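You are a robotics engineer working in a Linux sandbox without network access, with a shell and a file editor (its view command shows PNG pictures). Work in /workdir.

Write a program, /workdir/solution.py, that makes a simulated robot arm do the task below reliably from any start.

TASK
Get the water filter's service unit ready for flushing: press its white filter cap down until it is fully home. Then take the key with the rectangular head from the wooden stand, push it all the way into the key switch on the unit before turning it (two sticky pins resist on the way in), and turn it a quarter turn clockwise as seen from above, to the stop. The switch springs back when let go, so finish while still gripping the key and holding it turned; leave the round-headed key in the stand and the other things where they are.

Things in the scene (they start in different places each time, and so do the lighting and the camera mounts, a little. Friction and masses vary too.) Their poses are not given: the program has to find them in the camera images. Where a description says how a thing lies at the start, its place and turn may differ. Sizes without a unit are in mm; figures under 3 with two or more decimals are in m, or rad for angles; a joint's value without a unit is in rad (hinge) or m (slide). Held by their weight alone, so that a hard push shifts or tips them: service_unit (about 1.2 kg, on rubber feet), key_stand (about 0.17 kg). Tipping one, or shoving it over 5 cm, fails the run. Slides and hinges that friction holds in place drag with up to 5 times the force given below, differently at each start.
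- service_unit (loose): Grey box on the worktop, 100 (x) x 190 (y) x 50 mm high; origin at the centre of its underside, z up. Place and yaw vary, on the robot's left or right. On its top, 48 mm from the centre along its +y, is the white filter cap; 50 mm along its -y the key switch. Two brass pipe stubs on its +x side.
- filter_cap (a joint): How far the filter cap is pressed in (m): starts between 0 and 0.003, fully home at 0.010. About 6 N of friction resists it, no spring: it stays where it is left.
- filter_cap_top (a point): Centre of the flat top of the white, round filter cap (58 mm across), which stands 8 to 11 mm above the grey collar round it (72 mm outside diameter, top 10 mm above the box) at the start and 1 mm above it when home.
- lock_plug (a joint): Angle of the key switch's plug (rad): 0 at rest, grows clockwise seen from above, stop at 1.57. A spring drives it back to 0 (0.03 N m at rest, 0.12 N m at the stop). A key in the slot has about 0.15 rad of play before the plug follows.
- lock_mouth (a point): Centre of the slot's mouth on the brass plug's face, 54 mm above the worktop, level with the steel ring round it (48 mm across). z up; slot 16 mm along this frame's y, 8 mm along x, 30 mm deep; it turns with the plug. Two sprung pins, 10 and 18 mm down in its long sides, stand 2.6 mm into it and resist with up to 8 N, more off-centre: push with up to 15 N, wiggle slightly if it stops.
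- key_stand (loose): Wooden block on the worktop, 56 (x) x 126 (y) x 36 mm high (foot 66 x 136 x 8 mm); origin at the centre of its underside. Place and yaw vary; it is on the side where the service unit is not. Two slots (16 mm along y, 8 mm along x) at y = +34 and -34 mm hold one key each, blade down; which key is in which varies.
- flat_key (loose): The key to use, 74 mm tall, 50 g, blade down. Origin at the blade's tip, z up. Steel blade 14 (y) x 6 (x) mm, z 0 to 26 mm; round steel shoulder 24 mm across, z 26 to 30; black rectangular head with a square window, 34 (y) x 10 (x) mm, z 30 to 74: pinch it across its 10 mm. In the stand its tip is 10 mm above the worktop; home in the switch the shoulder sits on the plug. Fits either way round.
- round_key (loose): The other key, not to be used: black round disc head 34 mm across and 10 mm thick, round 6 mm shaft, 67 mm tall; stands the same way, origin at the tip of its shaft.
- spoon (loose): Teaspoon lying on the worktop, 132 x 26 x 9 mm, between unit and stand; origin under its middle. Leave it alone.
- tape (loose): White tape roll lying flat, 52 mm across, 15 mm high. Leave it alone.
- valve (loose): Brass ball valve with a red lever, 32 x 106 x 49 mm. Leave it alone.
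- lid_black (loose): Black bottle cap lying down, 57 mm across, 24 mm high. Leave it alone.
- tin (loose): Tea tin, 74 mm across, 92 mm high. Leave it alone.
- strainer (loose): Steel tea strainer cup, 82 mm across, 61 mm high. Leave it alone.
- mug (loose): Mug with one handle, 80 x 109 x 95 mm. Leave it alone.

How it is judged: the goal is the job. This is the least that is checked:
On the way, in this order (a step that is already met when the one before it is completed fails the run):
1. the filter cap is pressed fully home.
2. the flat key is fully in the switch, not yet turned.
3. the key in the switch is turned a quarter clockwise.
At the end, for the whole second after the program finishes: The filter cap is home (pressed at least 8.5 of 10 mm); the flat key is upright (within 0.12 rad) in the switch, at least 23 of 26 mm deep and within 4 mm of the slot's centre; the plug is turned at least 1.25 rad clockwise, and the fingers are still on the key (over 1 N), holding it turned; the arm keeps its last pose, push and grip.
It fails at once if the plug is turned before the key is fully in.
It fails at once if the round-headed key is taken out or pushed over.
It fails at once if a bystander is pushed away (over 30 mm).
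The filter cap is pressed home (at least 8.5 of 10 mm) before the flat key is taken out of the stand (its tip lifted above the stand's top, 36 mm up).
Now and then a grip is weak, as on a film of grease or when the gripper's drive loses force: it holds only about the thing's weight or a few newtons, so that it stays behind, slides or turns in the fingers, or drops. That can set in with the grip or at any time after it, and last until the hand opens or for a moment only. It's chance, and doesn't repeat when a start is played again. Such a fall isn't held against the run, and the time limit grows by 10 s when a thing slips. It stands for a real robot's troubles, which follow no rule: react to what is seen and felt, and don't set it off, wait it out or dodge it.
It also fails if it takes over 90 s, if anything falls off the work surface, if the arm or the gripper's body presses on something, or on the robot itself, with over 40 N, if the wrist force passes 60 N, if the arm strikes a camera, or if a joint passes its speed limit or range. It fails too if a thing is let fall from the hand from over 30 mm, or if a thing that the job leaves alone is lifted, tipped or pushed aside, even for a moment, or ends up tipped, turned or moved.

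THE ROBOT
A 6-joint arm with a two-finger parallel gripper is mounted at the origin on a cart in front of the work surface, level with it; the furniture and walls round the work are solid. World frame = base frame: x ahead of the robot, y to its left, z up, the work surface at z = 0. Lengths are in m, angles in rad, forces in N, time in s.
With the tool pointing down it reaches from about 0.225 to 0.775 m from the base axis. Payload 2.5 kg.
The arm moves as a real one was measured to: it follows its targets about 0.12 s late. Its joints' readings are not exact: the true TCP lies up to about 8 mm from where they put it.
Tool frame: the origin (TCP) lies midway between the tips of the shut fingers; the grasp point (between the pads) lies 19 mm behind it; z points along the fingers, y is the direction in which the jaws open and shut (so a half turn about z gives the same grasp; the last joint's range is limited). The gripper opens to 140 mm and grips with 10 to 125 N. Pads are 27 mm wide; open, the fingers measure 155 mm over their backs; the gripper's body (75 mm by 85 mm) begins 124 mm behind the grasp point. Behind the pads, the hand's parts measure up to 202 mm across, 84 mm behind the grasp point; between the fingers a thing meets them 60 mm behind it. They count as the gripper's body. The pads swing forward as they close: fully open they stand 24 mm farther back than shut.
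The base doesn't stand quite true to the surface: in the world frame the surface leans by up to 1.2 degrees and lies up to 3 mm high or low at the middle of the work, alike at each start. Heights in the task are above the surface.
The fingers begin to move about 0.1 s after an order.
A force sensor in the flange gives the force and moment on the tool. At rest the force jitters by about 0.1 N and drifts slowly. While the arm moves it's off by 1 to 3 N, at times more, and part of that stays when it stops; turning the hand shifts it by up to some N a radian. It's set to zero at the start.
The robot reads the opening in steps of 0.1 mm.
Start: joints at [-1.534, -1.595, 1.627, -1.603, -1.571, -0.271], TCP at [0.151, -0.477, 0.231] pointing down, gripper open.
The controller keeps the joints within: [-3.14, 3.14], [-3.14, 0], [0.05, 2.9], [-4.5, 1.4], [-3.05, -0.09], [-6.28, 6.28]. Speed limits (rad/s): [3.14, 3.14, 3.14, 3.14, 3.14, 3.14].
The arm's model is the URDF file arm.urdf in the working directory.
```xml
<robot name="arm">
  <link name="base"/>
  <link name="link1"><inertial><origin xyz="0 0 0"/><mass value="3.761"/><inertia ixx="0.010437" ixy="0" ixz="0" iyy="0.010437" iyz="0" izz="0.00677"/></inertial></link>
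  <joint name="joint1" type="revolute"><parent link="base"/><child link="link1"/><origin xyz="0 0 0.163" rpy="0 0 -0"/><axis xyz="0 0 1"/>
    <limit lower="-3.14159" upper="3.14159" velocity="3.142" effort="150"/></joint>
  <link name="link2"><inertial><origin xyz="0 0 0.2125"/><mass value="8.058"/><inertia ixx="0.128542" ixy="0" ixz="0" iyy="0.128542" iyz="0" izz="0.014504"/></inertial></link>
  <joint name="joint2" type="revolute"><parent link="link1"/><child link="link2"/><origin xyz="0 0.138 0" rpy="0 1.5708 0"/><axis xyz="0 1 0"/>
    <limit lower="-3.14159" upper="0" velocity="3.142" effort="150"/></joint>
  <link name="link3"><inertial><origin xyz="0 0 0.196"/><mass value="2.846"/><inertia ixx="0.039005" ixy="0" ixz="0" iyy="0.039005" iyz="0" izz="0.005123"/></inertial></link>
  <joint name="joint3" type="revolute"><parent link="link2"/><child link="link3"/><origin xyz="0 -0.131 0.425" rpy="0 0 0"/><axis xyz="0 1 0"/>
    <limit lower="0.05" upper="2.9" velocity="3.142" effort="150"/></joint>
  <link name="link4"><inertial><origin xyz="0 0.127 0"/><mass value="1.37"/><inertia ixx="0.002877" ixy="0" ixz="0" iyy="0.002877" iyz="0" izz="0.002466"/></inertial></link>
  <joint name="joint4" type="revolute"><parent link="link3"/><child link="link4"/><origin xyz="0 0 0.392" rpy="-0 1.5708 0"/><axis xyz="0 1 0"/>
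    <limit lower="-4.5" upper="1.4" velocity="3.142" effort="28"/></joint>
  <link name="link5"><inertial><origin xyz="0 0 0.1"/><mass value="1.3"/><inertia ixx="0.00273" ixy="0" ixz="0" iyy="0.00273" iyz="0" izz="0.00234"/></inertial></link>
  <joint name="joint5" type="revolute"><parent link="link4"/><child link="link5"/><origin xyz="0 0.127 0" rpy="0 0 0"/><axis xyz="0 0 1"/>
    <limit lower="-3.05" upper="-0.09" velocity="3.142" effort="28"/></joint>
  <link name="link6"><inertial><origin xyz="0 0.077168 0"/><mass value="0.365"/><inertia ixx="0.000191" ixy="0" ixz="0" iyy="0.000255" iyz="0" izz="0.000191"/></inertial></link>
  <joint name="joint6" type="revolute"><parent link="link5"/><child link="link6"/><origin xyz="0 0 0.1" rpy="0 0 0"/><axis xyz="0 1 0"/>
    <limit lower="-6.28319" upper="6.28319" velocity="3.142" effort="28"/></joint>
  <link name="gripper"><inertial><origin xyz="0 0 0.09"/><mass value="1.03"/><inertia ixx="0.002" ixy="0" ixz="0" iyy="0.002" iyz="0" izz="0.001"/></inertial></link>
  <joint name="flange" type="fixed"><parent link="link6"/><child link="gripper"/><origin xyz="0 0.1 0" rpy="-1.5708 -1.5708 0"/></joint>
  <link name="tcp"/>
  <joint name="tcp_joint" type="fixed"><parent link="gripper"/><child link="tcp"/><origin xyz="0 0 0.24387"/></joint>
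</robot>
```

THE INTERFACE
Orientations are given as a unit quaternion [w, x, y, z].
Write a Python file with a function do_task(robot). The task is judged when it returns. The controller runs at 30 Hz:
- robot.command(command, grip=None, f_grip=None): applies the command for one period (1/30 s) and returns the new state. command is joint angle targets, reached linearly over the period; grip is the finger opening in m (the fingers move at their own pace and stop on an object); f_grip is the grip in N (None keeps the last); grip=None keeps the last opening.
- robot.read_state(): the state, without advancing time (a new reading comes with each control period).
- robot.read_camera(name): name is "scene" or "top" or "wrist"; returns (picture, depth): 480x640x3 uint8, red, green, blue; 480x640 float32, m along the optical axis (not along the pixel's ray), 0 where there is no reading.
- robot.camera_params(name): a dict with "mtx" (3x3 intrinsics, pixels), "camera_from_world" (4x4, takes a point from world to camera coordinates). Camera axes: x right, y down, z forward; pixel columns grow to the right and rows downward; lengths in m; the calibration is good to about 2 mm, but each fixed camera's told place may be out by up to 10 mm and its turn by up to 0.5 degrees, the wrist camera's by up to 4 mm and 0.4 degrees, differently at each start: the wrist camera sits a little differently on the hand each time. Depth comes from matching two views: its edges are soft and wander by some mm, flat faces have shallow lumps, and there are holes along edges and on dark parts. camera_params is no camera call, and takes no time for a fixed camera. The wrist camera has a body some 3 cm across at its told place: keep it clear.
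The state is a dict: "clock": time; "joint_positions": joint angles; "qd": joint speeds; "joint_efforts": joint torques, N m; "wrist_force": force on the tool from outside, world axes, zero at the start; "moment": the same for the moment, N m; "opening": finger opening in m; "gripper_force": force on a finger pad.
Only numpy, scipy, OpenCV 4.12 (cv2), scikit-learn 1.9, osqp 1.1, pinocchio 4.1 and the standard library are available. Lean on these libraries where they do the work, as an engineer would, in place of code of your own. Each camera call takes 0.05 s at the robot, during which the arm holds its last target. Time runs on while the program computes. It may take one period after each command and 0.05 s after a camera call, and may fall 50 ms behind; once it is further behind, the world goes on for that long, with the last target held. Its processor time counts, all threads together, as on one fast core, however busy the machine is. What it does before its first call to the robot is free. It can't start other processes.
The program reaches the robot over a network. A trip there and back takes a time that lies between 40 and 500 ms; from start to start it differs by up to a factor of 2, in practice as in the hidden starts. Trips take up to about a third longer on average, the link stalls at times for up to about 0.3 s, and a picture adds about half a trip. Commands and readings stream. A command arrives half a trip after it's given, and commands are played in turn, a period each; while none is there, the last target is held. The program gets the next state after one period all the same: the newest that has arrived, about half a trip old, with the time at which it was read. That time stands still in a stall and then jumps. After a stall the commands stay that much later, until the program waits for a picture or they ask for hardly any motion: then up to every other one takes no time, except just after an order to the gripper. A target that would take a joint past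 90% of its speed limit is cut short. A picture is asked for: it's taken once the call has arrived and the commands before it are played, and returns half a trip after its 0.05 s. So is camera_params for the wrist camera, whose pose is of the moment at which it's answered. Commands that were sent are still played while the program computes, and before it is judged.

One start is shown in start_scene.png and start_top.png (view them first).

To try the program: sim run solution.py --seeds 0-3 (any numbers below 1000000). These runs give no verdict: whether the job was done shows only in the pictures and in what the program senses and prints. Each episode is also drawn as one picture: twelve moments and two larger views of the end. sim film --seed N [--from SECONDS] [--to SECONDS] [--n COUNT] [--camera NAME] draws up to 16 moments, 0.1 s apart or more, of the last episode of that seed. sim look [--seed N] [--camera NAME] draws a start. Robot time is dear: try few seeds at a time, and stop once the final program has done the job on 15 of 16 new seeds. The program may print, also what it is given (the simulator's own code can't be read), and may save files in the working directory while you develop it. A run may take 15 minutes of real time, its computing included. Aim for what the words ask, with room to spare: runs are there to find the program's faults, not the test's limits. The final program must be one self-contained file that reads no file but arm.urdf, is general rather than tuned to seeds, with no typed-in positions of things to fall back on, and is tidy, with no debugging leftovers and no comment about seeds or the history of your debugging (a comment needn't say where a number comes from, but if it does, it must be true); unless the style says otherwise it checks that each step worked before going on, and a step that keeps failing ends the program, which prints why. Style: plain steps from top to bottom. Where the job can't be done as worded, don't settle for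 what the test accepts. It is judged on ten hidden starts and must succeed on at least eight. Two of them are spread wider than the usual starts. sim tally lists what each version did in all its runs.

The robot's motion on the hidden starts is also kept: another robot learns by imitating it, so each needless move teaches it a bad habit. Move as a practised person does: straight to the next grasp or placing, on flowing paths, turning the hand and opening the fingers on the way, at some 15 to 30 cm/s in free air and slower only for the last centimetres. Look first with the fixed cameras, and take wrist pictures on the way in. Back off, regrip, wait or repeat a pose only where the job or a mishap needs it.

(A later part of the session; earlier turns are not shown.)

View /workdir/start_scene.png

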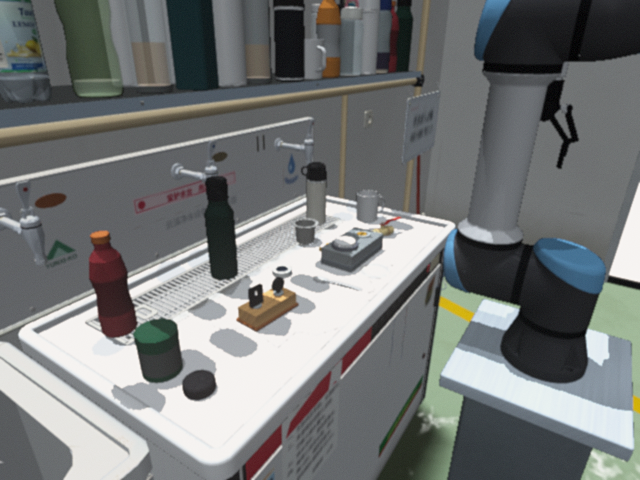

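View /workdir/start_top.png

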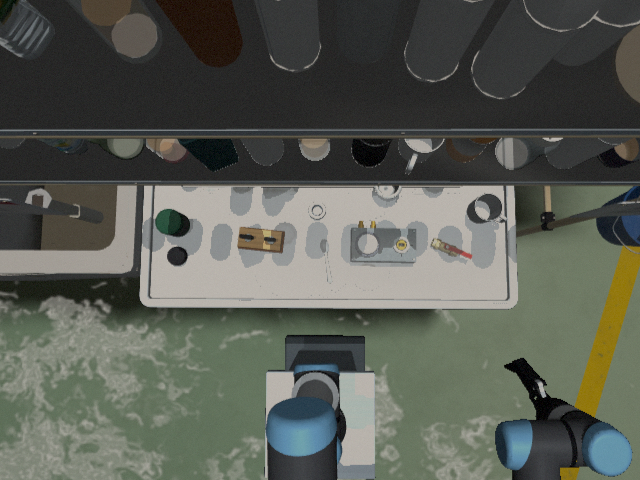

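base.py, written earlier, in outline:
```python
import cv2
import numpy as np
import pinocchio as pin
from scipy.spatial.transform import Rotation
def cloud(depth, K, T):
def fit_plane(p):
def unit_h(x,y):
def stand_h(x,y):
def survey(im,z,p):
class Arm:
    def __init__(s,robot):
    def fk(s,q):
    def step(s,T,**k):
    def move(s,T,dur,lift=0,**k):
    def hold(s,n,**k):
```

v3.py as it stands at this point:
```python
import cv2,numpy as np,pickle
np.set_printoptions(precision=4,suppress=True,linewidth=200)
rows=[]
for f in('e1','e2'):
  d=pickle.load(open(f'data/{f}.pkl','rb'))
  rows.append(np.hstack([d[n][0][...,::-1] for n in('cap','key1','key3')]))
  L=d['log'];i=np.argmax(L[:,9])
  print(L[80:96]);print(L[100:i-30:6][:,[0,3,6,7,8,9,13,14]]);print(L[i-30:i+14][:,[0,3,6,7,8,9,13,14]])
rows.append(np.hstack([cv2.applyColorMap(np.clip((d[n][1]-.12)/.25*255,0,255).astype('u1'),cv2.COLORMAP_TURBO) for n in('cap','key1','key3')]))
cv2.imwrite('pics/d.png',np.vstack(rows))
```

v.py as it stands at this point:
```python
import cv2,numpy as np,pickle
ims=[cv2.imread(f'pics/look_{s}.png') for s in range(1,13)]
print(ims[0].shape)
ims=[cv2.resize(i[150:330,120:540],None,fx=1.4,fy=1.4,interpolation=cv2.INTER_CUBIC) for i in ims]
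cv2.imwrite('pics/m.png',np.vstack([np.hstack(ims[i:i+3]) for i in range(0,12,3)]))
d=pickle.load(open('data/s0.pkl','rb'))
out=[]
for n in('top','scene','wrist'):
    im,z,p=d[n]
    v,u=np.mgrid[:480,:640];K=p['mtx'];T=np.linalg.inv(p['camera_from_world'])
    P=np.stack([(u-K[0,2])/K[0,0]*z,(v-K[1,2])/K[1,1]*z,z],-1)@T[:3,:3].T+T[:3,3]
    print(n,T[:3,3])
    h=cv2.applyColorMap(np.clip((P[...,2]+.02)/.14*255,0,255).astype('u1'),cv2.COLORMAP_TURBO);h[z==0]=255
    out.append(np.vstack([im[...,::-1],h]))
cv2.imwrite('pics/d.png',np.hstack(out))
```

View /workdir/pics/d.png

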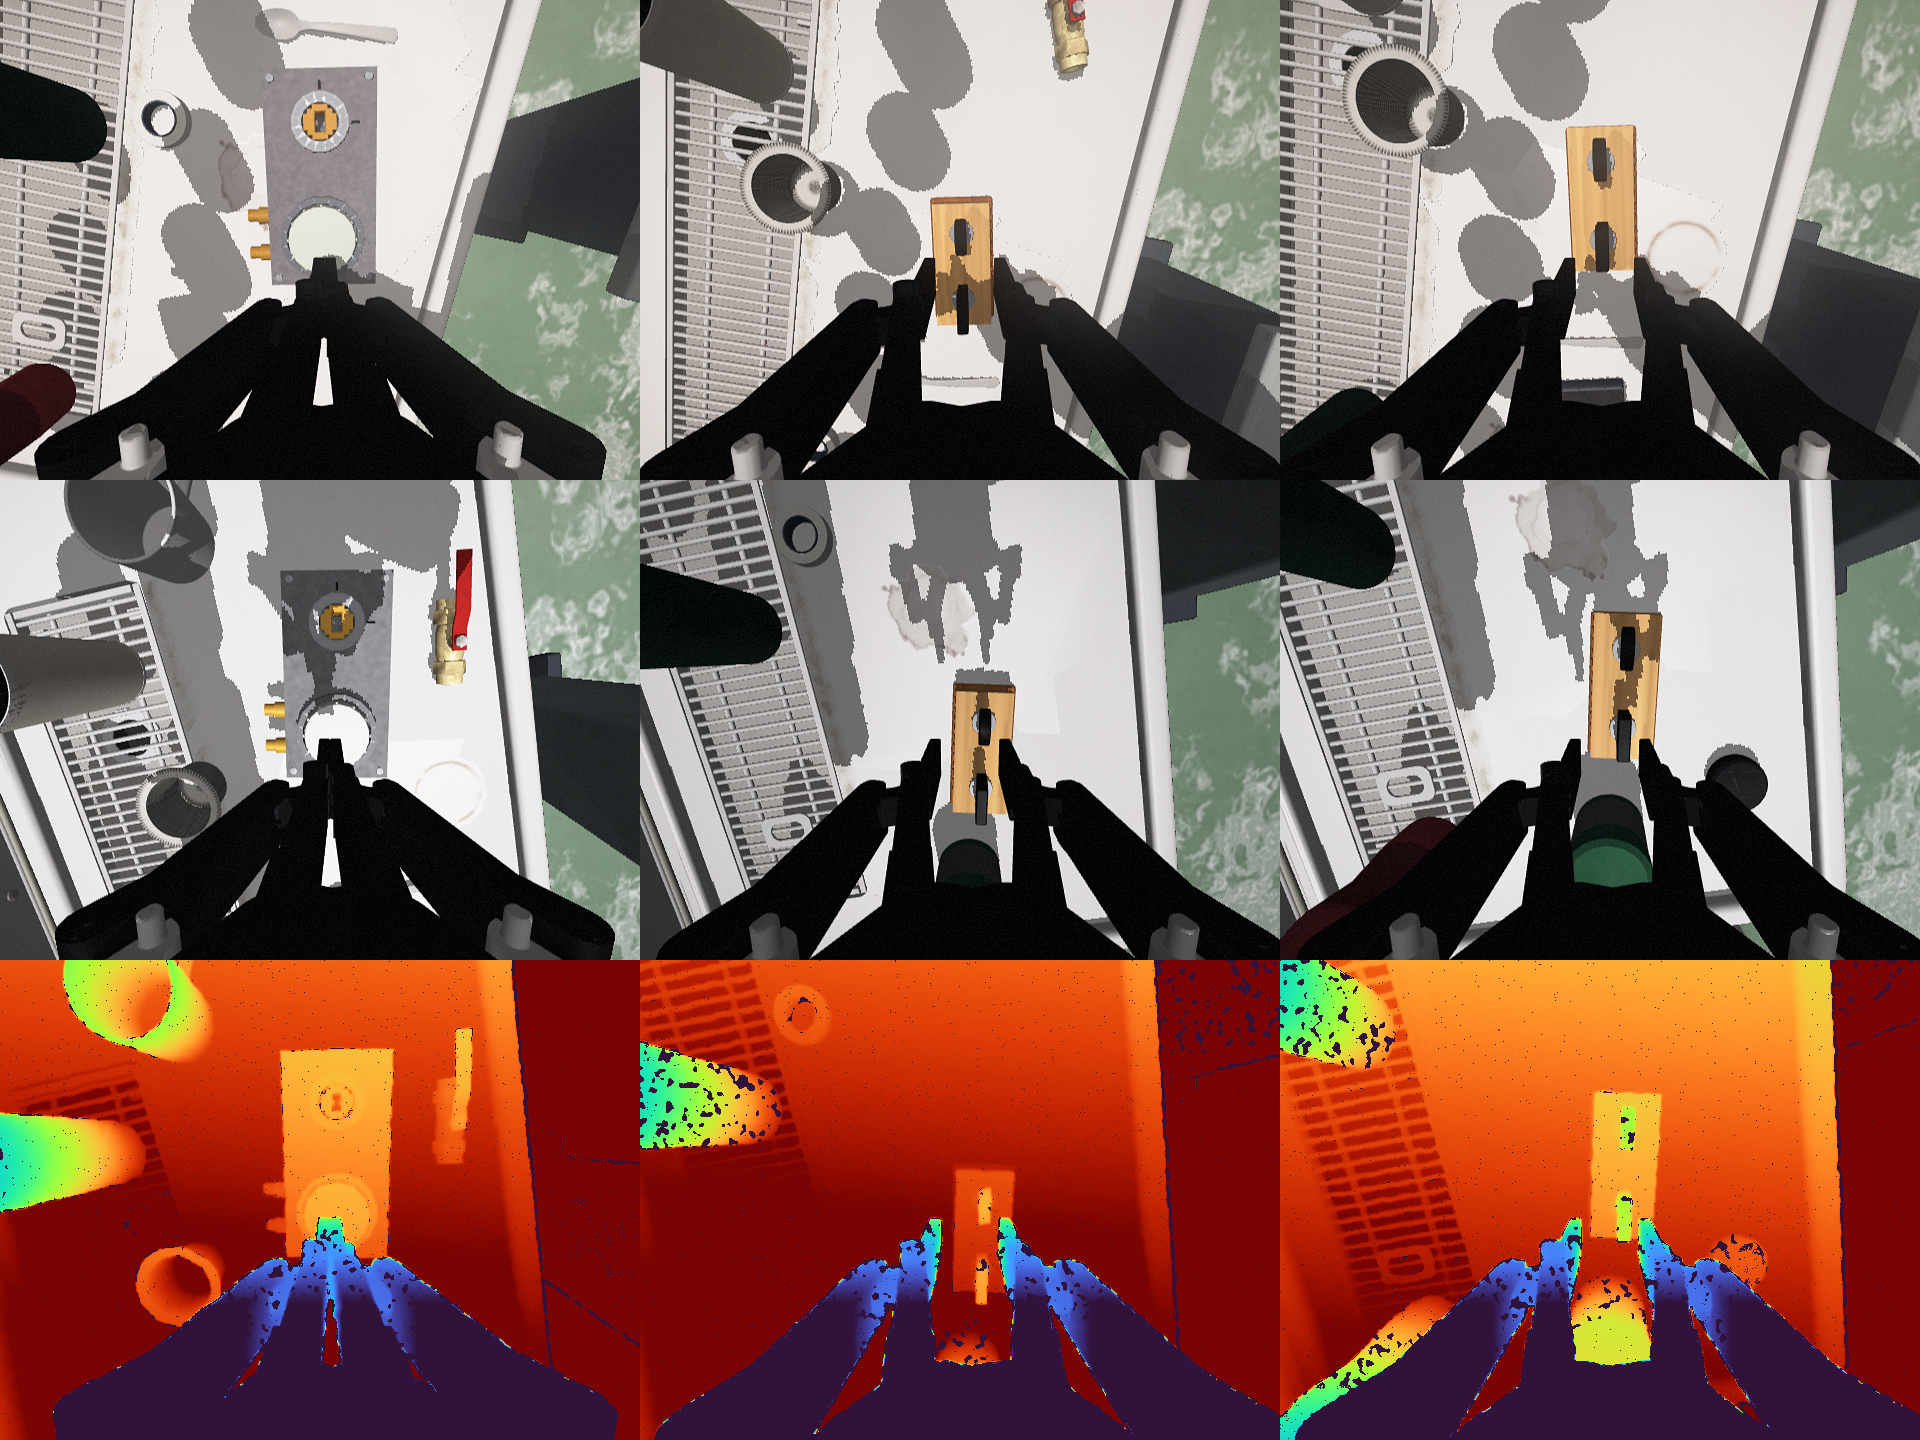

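```bash
cd /workdir; cat > v4.py <<'E'
from base import *
import pickle
out=[]
for f in('s0','s1','e2'):
  d=pickle.load(open(f'data/{f}.pkl','rb'))
  I=np.full((900,600,3),255,'u1')
  for x in np.arange(.45,.75,.02):
    cv2.line(I,(int((x-.45)*2000),0),(int((x-.45)*2000),900),(220,220,220));cv2.putText(I,'%d'%round(x*100),(int((x-.45)*2000),890),0,.4,(0,0,0))
  for z in np.arange(.25,.7,.02):
    cv2.line(I,(0,int((.7-z)*2000)),(600,int((.7-z)*2000)),(220,220,220));cv2.putText(I,'%d'%round(z*100),(0,int((.7-z)*2000)),0,.4,(0,0,0))
  for n,c in(('scene',(255,0,0)),('top',(0,0,255))):
    im,z,p=d[n];P=cloud(z,p['mtx'],np.linalg.inv(p['camera_from_world']))[z>0]
    P=P[(abs(P[:,1])<.4)&(P[:,0]>.45)&(P[:,0]<.749)&(P[:,2]>.251)&(P[:,2]<.7)]
    I[((.7-P[:,2])*2000).astype(int),((P[:,0]-.45)*2000).astype(int)]=c
    P=cloud(z,p['mtx'],np.linalg.inv(p['camera_from_world']))[z>0]
    print(f,n,[round(float(np.percentile(P[(abs(P[:,1]-y)<.05)&(P[:,0]>.45)&(P[:,0]<.66)&(abs(P[:,2]-.43)<.06),0],10)),3) for y in np.arange(-.4,.41,.1)])
  out.append(I)
cv2.imwrite('pics/d.png',np.hstack(out))
E
python v4.py; sim film --seed 0 --from 17.2 --to 17.8 --n 4 --camera scene
```

View /workdir/pics/d.png

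```text
s0 scene [0.609, 0.609, 0.608, 0.608, 0.609, 0.61, 0.61, 0.611, 0.611]
s0 top [0.626, 0.625, 0.626, 0.628, 0.628, 0.628, 0.629, 0.628, 0.63]
s1 scene [0.622, 0.621, 0.621, 0.621, 0.619, 0.621, 0.62, 0.621, 0.62]
s1 top [0.616, 0.618, 0.616, 0.616, 0.616, 0.615, 0.615, 0.616, 0.616]
e2 scene [0.618, 0.616, 0.616, 0.617, 0.615, 0.616, 0.616, 0.616, 0.615]
e2 top [0.626, 0.626, 0.626, 0.628, 0.627, 0.629, 0.628, 0.628, 0.628]
picture: /workdir/pics/part_0_0.png
```

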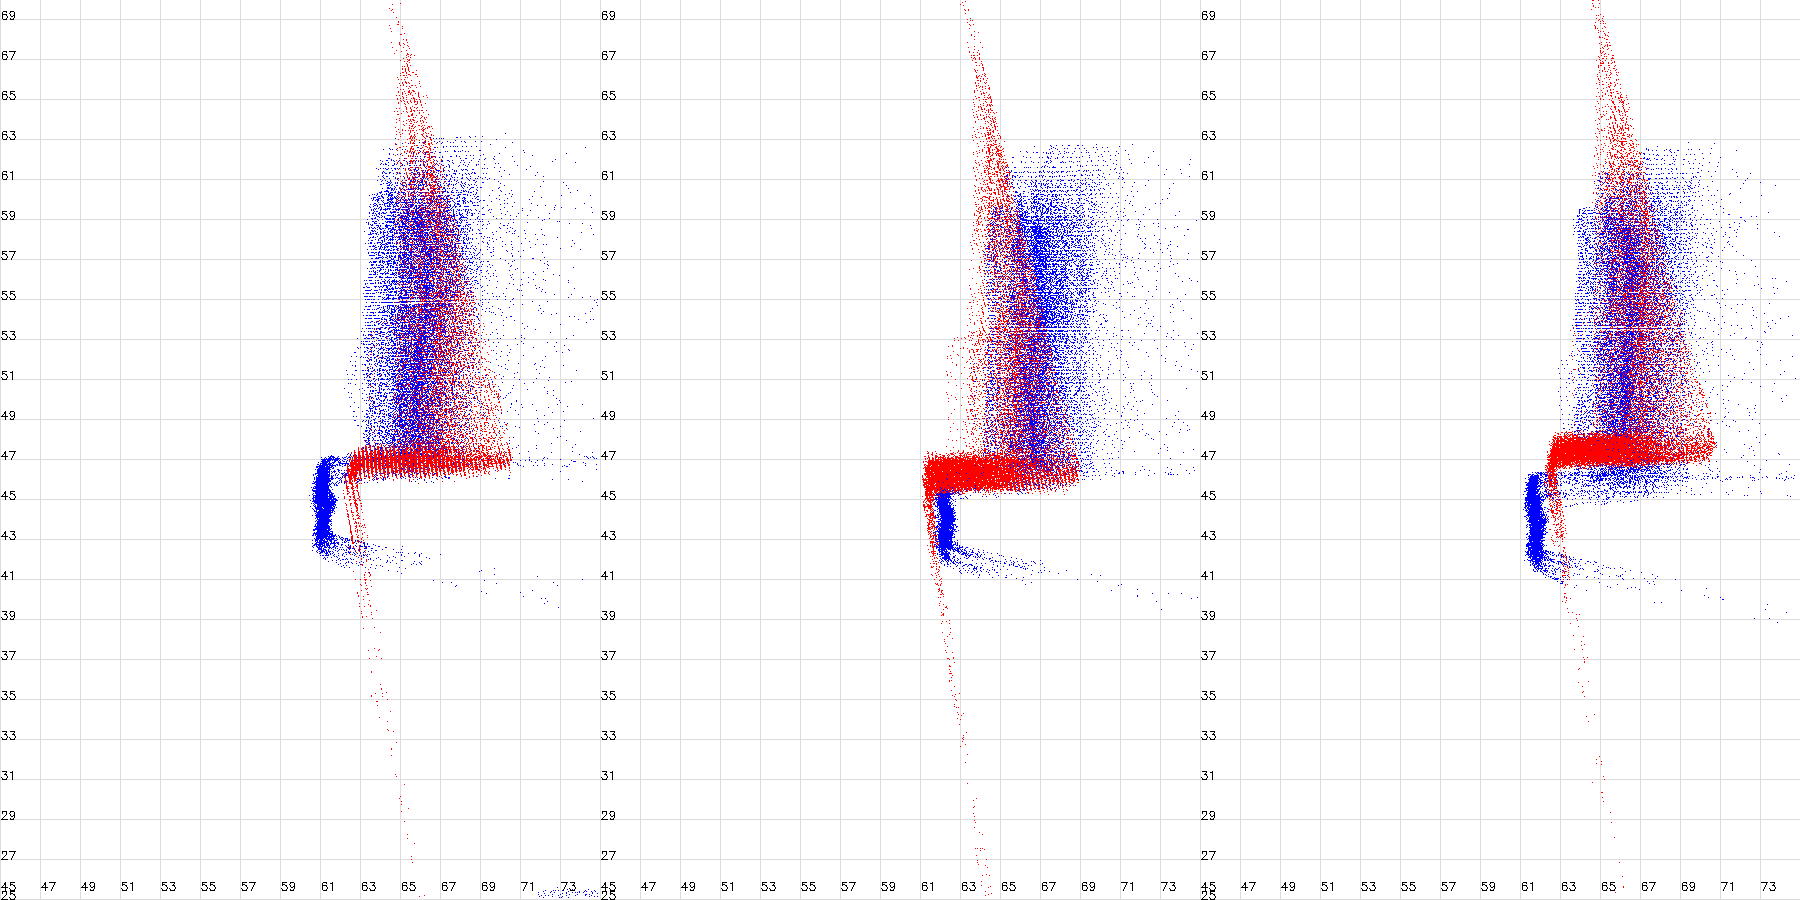

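```bash
cd /workdir; time (for s in $(seq 13 70); do sim look --seed $s --camera top >/dev/null; done); cat > v5.py <<'E'
import cv2,numpy as np,pickle
from base import *
d=pickle.load(open('data/s1.pkl','rb'));im0,z0,p0=d['top'];K=p0['mtx'];P0=cloud(z0,K,np.linalg.inv(p0['camera_from_world']))
S=cv2.SIFT_create(3000);k0,d0=S.detectAndCompute(cv2.cvtColor(im0,cv2.COLOR_RGB2GRAY),None)
R=[]
for s in range(1,71):
    im=cv2.imread(f'pics/look_{s}.png');k,dd=S.detectAndCompute(cv2.cvtColor(im,cv2.COLOR_BGR2GRAY),None)
    M=[a for a,b in cv2.BFMatcher().knnMatch(d0,dd,k=2) if a.distance<.7*b.distance]
    uv0=np.rint([k0[a.queryIdx].pt for a in M]).astype(int);uv=np.array([k[a.trainIdx].pt for a in M]);ok=z0[uv0[:,1],uv0[:,0]]>0
    _,r,t,inl=cv2.solvePnPRansac(P0[uv0[ok,1],uv0[ok,0]],uv[ok],K,None,reprojectionError=1.5)
    Rm=cv2.Rodrigues(r)[0];gx,gy=np.mgrid[.3:.66:.002,-.5:.5:.002]
    q=(np.stack([gx,gy,gx*0+.03],-1)@Rm.T+t.ravel())@K.T;o=cv2.remap(im,(q[...,0]/q[...,2]).astype('f4'),(q[...,1]/q[...,2]).astype('f4'),1)
    h=cv2.cvtColor(o,cv2.COLOR_BGR2HSV);m=((h[...,0]>8)&(h[...,0]<28)&(h[...,1]>70)).astype('u1')
    m=cv2.morphologyEx(m,cv2.MORPH_CLOSE,np.ones((5,5)));C=sorted(cv2.findContours(m,0,1)[0],key=cv2.contourArea)
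    (cy,cx),(w,hh),a=cv2.minAreaRect(C[-1]);a=(a+45)%90-45
    pl=[cv2.minAreaRect(c) for c in C[:-1] if 110<cv2.contourArea(c)<260 and abs(np.subtract(*cv2.minAreaRect(c)[1]))<3]
    R.append((round(.3+cx*.002,3),round(-.5+cy*.002,3),round(a),s,len(inl),[(round(.3+p[0][1]*.002,3),round(-.5+p[0][0]*.002,3)) for p in pl]))
for r in sorted(R):print(r)
E
python v5.py
```

```text
(0.424, 0.275, 2, 15, 134, [])
(0.437, -0.141, 2, 61, 179, [(0.498, 0.109)])
(0.437, -0.101, 12, 3, 175, [(0.496, 0.12)])
(0.439, -0.111, 3, 39, 191, [(0.454, 0.21)])
(0.439, 0.162, 1, 8, 152, [(0.543, -0.214)])
(0.446, 0.158, -16, 10, 162, [(0.482, -0.262)])
(0.447, 0.168, -9, 68, 162, [(0.534, -0.135)])
(0.45, -0.132, 5, 9, 139, [(0.528, 0.208)])
(0.45, 0.231, -14, 38, 110, [(0.454, -0.348)])
(0.451, -0.279, -7, 14, 135, [(0.473, 0.146)])
(0.451, 0.215, 11, 44, 197, [(0.516, -0.279)])
(0.456, -0.237, 13, 52, 170, [(0.488, 0.124)])
(0.458, -0.19, 15, 18, 104, [(0.489, 0.204)])
(0.459, 0.131, 17, 36, 147, [(0.47, -0.322)])
(0.459, 0.273, -15, 45, 131, [(0.522, -0.309)])
(0.461, -0.09, -2, 32, 156, [(0.44, 0.193)])
(0.461, 0.211, 8, 48, 176, [(0.536, -0.199)])
(0.462, 0.327, 22, 21, 170, [(0.452, -0.294)])
(0.463, 0.158, -17, 41, 126, [(0.534, -0.154)])
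(0.465, -0.125, 4, 62, 159, [(0.515, 0.089)])
(0.465, 0.184, -6, 50, 168, [(0.528, -0.26)])
(0.466, -0.232, -1, 53, 158, [(0.471, 0.254)])
(0.469, -0.216, -12, 16, 175, [(0.492, 0.144)])
(0.471, 0.135, 9, 11, 154, [(0.454, -0.286)])
(0.472, -0.066, -9, 65, 193, [(0.46, 0.23)])
(0.476, 0.172, 11, 70, 134, [(0.506, -0.202)])
(0.479, -0.2, 4, 35, 147, [(0.511, 0.162)])
(0.481, -0.183, 12, 7, 146, [(0.504, 0.203)])
(0.483, -0.098, 15, 37, 175, [(0.467, 0.182)])
(0.484, -0.092, -3, 5, 150, [])
(0.484, 0.275, -13, 69, 139, [(0.534, -0.22)])
(0.486, -0.2, 20, 13, 165, [(0.51, 0.099)])
(0.49, -0.072, 16, 12, 167, [(0.465, 0.233)])
(0.491, 0.191, -9, 43, 203, [(0.545, -0.241)])
(0.492, -0.066, -10, 66, 184, [(0.521, 0.197)])
(0.499, -0.139, 6, 31, 146, [(0.443, 0.097)])
(0.501, 0.224, -5, 29, 181, [(0.444, -0.151)])
(0.504, -0.205, 12, 19, 119, [(0.496, 0.236)])
(0.507, -0.189, 8, 64, 165, [(0.464, 0.214)])
(0.507, 0.218, -15, 47, 125, [(0.449, -0.297)])
(0.509, 0.143, 4, 34, 181, [(0.456, -0.249)])
(0.509, 0.183, 4, 6, 140, [(0.525, -0.305)])
(0.51, 0.094, 5, 46, 120, [(0.494, -0.284)])
(0.512, 0.261, 13, 4, 192, [(0.482, -0.26)])
(0.513, -0.169, -11, 1, 550, [(0.501, 0.068)])
(0.514, -0.124, 0, 67, 170, [(0.484, 0.12)])
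(0.514, -0.113, 0, 20, 115, [(0.454, 0.126)])
(0.515, -0.025, -2, 63, 146, [(0.514, 0.218)])
(0.515, 0.257, -28, 28, 158, [(0.51, -0.225)])
(0.517, -0.178, -7, 59, 168, [(0.486, 0.186)])
(0.521, 0.266, 4, 25, 133, [(0.466, -0.302)])
(0.524, 0.271, 12, 2, 156, [(0.509, -0.334)])
(0.525, 0.293, -10, 42, 113, [(0.537, -0.315)])
(0.526, 0.298, -4, 26, 143, [(0.494, -0.156)])
(0.528, -0.163, 3, 40, 140, [(0.449, 0.087)])
(0.535, -0.2, 4, 22, 172, [(0.471, 0.201)])
(0.543, -0.124, -8, 51, 166, [(0.5, 0.134)])
(0.544, -0.144, 19, 27, 188, [(0.462, 0.076)])
(0.544, -0.036, -14, 55, 126, [(0.459, 0.182)])
(0.544, 0.267, -5, 30, 140, [(0.524, -0.236)])
(0.545, 0.219, -5, 23, 121, [(0.498, -0.167)])
(0.546, -0.099, -6, 24, 169, [(0.442, 0.24)])
(0.553, 0.192, 7, 57, 128, [(0.45, -0.3)])
(0.554, 0.224, -1, 49, 116, [(0.483, -0.318)])
(0.557, -0.229, -3, 58, 127, [(0.47, 0.19)])
(0.558, -0.171, 12, 33, 175, [(0.474, 0.066)])
(0.558, -0.165, 0, 60, 146, [(0.486, 0.092)])
(0.558, 0.259, 0, 56, 200, [(0.457, -0.264)])
(0.564, -0.22, 4, 54, 172, [(0.535, 0.056)])
(0.564, 0.149, 1, 17, 133, [(0.516, -0.365)])

real	10m41.030s
user	0m4.294s
sys	0m1.293s
```

```bash
cd /workdir; cat base.py > exp2.py; cat >> exp2.py <<'E'
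import pickle
def do_task(robot):
    A=Arm(robot);D={}
    np.set_printoptions(precision=4,suppress=True)
    for y,z in((-.25,.13),(-.25,.055),(.05,.13),(.3,.13)):
        A.move(pose([.54,y,z],0),2.5,grip=0.);A.hold(10);x=.54;E=[]
        while x<.6:
            x+=.008*DT;A.step(pose([x,y,z],0))
            J=pin.computeFrameJacobian(A.m,A.d,A.q,A.f,pin.LOCAL_WORLD_ALIGNED)
            E.append(np.r_[A.log[-1][4],A.s['joint_efforts']-pin.computeGeneralizedGravity(A.m,A.d,A.s['joint_positions'])])
            if len(E)>25 and abs(E[-1][2]-np.mean([e[2] for e in E[-15:-5]]))>1.5:break
        print(y,z,x);print(np.array(E[-8:]))
        A.move(pose([x-.004,y,z],0),.2);A.hold(4)
        D[y,z]=robot.read_camera('top')+(robot.camera_params('top'),A.log[-1][4])
        A.move(pose([.54,y,.13],0),1)
    pickle.dump(D,open('data/probe.pkl','wb'))
E
sim run exp2.py --seeds 0; python - <<'E'
import sys;sys.path.insert(0,'/workdir')
from base import *
import pickle
D=pickle.load(open('/workdir/data/probe.pkl','rb'))
cv2.imwrite('/workdir/pics/d.png',np.hstack([cv2.resize(v[0][120:300,130:520,::-1],None,fx=2,fy=2) for v in list(D.values())[:2]]))
for k,(im,z,p,x) in D.items():
    P=cloud(z,p['mtx'],np.linalg.inv(p['camera_from_world']))[z>0]
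    q=P[(abs(P[:,1]-k[0])<.04)&(abs(P[:,2]-k[1]-.395)<.02)&(P[:,0]<.62)&(P[:,0]>.53)];print(k,x,q.mean(0),q.max(0))
E
```

```text
seed 0: stopped at 8.34 s: the arm or the gripper's body pressed on something with over 40 N (arm wrist2 on rack_right_c4) (8.34 s)
  peaks (forces smoothed over 0.04 s; joint_speed as a share of its limit): {'wrist_N': 0.59, 'joint_speed': 0.29}
  printed:
    -0.25 0.13 0.5837333333333286
    [[ 0.5797 -0.4039  0.6197 -0.1568 -0.0425 -0.0075  0.0019]
     [ 0.5799 -0.3865  0.6251 -0.1698 -0.0639 -0.0039  0.0172]
     [ 0.5801 -0.3938  0.6075 -0.1493 -0.0551 -0.0067  0.0219]
     [ 0.5803 -0.424   0.5968 -0.1351 -0.0269 -0.0254 -0.0017]
     [ 0.5808 -0.3834  0.6037 -0.1568 -0.0349 -0.0084  0.0005]
     [ 0.581  -0.3919  0.6082 -0.1538 -0.0367 -0.0253  0.0184]
     [ 0.5813  0.0487  1.1145 -0.5931 -0.1677  0.0288 -0.0198]
     [ 0.5814  1.8416  4.4123 -2.5727 -0.8432  0.3235  0.0011]]
seed 0 drawn, picture: /workdir/pics/film_6_0.png
1 run
Traceback (most recent call last):
  File "<stdin>", line 4, in <module>
FileNotFoundError: [Errno 2] No such file or directory: '/workdir/data/probe.pkl'
```

```bash
cd /workdir; cat > v3.py <<'E'
import cv2,numpy as np,pickle
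rows=[]
def Z(im,u,v):return cv2.resize(im[v-38:v+38,u-38:u+38],None,fx=5,fy=5,interpolation=0)
for f,uv in(('e1',[(320,121),(324,262),(321,160),(322,245)]),('e2',[(337,141),(329,262),(346,168),(343,255)])):
  d=pickle.load(open(f'data/{f}.pkl','rb'))
  ns=('cap','cap','key3','key3')
  im=d['cap'][0].astype('f4');sat=np.clip((im[...,0]-im[...,2])/(im.sum(-1)+10)*600,0,255).astype('u1')
  rows.append(np.hstack([Z(d[n][0][...,::-1],*p) for n,p in zip(ns,uv)]+[Z(cv2.cvtColor(sat,8),*uv[0])]))
  rows.append(np.hstack([Z(cv2.applyColorMap(np.clip((d[n][1]-.2)/.12*255,0,255).astype('u1'),cv2.COLORMAP_TURBO),*p) for n,p in zip(ns,uv)]+[Z(cv2.cvtColor(sat,8),*uv[2])*0]))
  print(d['cap'][0][252:264,uv[1][0]],d['key3'][0][uv[2][1]-25:uv[2][1]+25:3,uv[2][0]].tolist())
cv2.imwrite('pics/d.png',np.vstack(rows))
E
python v3.py
```

View /workdir/pics/d.png

```text
[[229 229 217]
 [230 229 218]
 [233 234 223]
 [195 196 183]
 [133 133 123]
 [105 105  97]
 [ 38  41  41]
 [ 39  36  36]
 [ 39  40  37]
 [ 44  44  44]
 [ 42  42  39]
 [ 41  41  37]] [[227, 180, 122], [102, 85, 69], [75, 60, 56], [76, 68, 59], [74, 66, 57], [73, 64, 56], [72, 63, 56], [76, 66, 61], [78, 65, 60], [75, 64, 56], [70, 61, 54], [70, 58, 51], [70, 57, 49], [68, 55, 48], [72, 61, 51], [63, 52, 46], [140, 109, 77]]
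[[246 245 245]
 [247 246 247]
 [247 246 246]
 [248 246 247]
 [249 247 248]
 [253 252 253]
 [237 232 234]
 [102  97  98]
 [  0   0   0]
 [  3   0   0]
 [  0   0   0]
 [  2   4   9]] [[107, 77, 50], [79, 57, 35], [4, 2, 1], [9, 0, 6], [9, 12, 8], [0, 1, 8], [3, 0, 5], [5, 8, 10], [0, 0, 0], [14, 9, 11], [11, 11, 14], [10, 5, 3], [8, 11, 2], [13, 4, 5], [8, 10, 9], [0, 4, 1], [87, 65, 44]]
```

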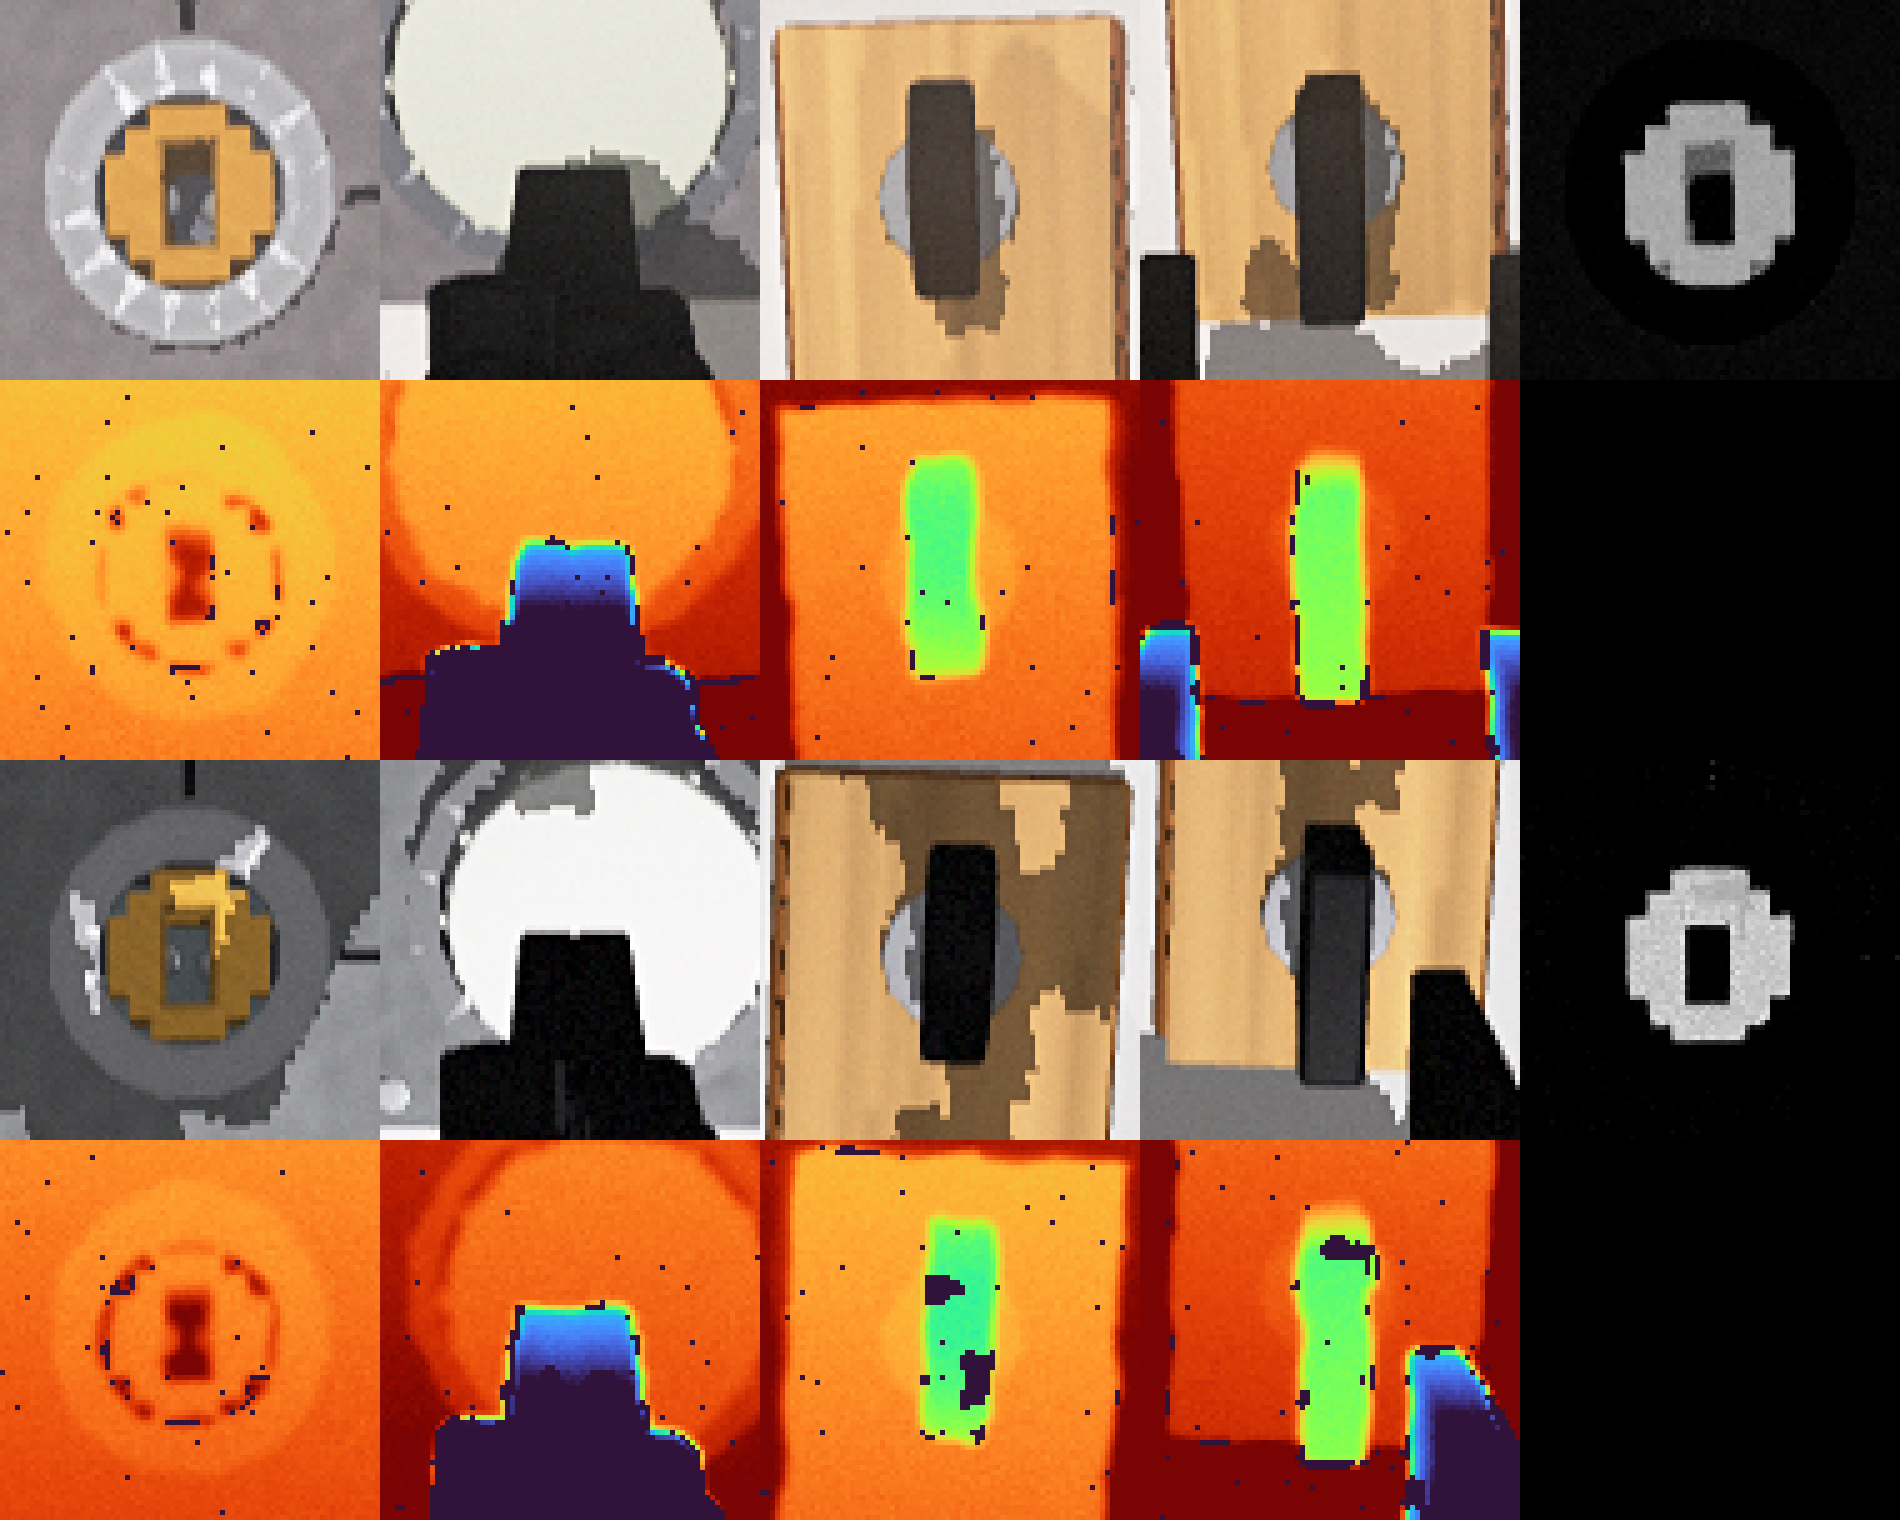

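```bash
cd /workdir; cat > v6.py <<'E'
from base import *
import pickle
out=[]
for f,uv in(('e1',(320,121)),('e2',(337,141))):
  d=pickle.load(open(f'data/{f}.pkl','rb'));im,z,p=d['cap'];K=p['mtx'];C=p['camera_from_world'];P=cloud(z,K,np.linalg.inv(C))
  Q=P[(z>0)&(abs(P[...,2])<.03)];c=fit_plane(Q[::10]);H=P[...,2]-P[...,:2]@c[:2]-c[2]
  print(c,[np.median(H[(H>a)&(H<b)&(z>0)&(abs(np.arange(640)-uv[0])<55)]) for a,b in((.045,.053),(.065,.075))])
  m=((H>.035)&(H<.08)&(z>0)&(abs(np.arange(640)-uv[0])<65));r=cv2.minAreaRect(P[m&(H>.047)][:,:2].astype('f4'));print(r)
  a=np.radians((r[2]+45)%90-45);o=np.array(r[0])+.05*np.array([np.sin(a),-np.cos(a)])
  gy,gx=np.mgrid[-.02:.02:.00005,-.02:.02:.00005];X=o[0]+gx*np.cos(a)-gy*np.sin(a);Y=o[1]+gx*np.sin(a)+gy*np.cos(a)
  q=(np.stack([X,Y,X*c[0]+Y*c[1]+c[2]+.054],-1)@C[:3,:3].T+C[:3,3])@K.T
  I=cv2.remap(im[...,::-1].copy(),(q[...,0]/q[...,2]).astype('f4'),(q[...,1]/q[...,2]).astype('f4'),cv2.INTER_CUBIC)
  I[::100]=255;I[:,::100]=255;out.append(I)
cv2.imwrite('pics/d.png',np.hstack(out))
E
python v6.py
cat base.py > exp3.py; cat >> exp3.py <<'E'
import pickle
def do_task(robot):
    A=Arm(robot);D={}
    for n in('top','scene'):D[n]=robot.read_camera(n)+(robot.camera_params(n),)
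    c,(u,st)=survey(*D['top']);print(c,u,st)
    def pic(n):
        A.hold(6);D[n]=robot.read_camera('wrist')+(robot.camera_params('wrist'),);D[n+'_T']=A.fk(robot.read_state()['joint_positions'])
    a=u[1];cap=np.array([u[2]-.048*np.sin(a),u[3]+.048*np.cos(a)]);lock=np.array([u[2]+.05*np.sin(a),u[3]-.05*np.cos(a)])
    ex=np.array([np.sin(a),-np.cos(a)])
    p=lock-.0*ex
    A.move(pose([*(lock-.03*ex),.09],a),2.5,lift=.03,grip=0.,f_grip=60);pic('a')
    A.move(pose([*(lock-.03*ex),.09],a-1.57),1.2);
    A.move(pose([*(lock+.03*ex),.09],a-3.1415),1.2);pic('b')
    z=.09;A.move(pose([*(lock+.03*ex),.066],a-3.1415),.8);z=.066;A.hold(6);f0=A.s['wrist_force'][2]
    while A.s['wrist_force'][2]-f0<5 and z>.03:
        z-=.004*DT;A.step(pose([*(lock+.03*ex),z],a-3.1415))
    A.hold(10)
    D['log']=np.array(A.log);D['a_']=a
    pickle.dump(D,open('data/h%d.pkl'%int(abs(D['top'][2]['camera_from_world'][0,3])*1e7),'wb'))
E
sim run exp3.py --seeds 3,7; ls data
```

View /workdir/pics/d.png

```text
[-0.01821651  0.01312388  0.00184555] [np.float64(0.05012807320098515), np.float64(0.069840166297918)]
((0.4830596148967743, 0.16526658833026886), (0.10284885764122009, 0.3064873516559601), 10.308178901672363)
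[-0.0180815   0.01803665  0.00183895] [np.float64(0.050548156044273033), np.float64(0.06938162284755403)]
((0.5325092673301697, -0.2498180866241455), (0.26072508096694946, 0.11279270052909851), 81.07093048095703)
seed 3: ran (15.41 s, 0.28 s of it while the program computed)
  peaks (forces smoothed over 0.04 s; joint_speed as a share of its limit): {'wrist_N': 25.17, 'joint_speed': 0.75}
  printed:
    [-0.01187098  0.00606981  0.00741703] (0.9426438212394714, np.float64(0.06981317007977318), np.float64(0.502), np.float64(0.14800000000000002)) (0.8554622530937195, np.float64(-0.24434609527920614), np.float64(0.44199999999999995), np.float64(-0.12399999999999989))
seed 7: ran (14.08 s, 0.24 s of it while the program computed)
  peaks (forces smoothed over 0.04 s; joint_speed as a share of its limit): {'wrist_N': 33.5, 'joint_speed': 0.75}
  printed:
    [-0.00396471  0.01245328 -0.00614542] (0.9393333792686462, np.float64(-0.13962634015954636), np.float64(0.518), np.float64(0.2360000000000001)) (0.8386378884315491, np.float64(-0.24434609527920614), np.float64(0.49), np.float64(-0.19999999999999996))
seed 3 drawn, picture: /workdir/pics/film_8_3.png
seed 7 drawn, picture: /workdir/pics/film_8_7.png
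2 run
e1.pkl
e2.pkl
h188304.pkl
h395135.pkl
s0.pkl
s1.pkl
```

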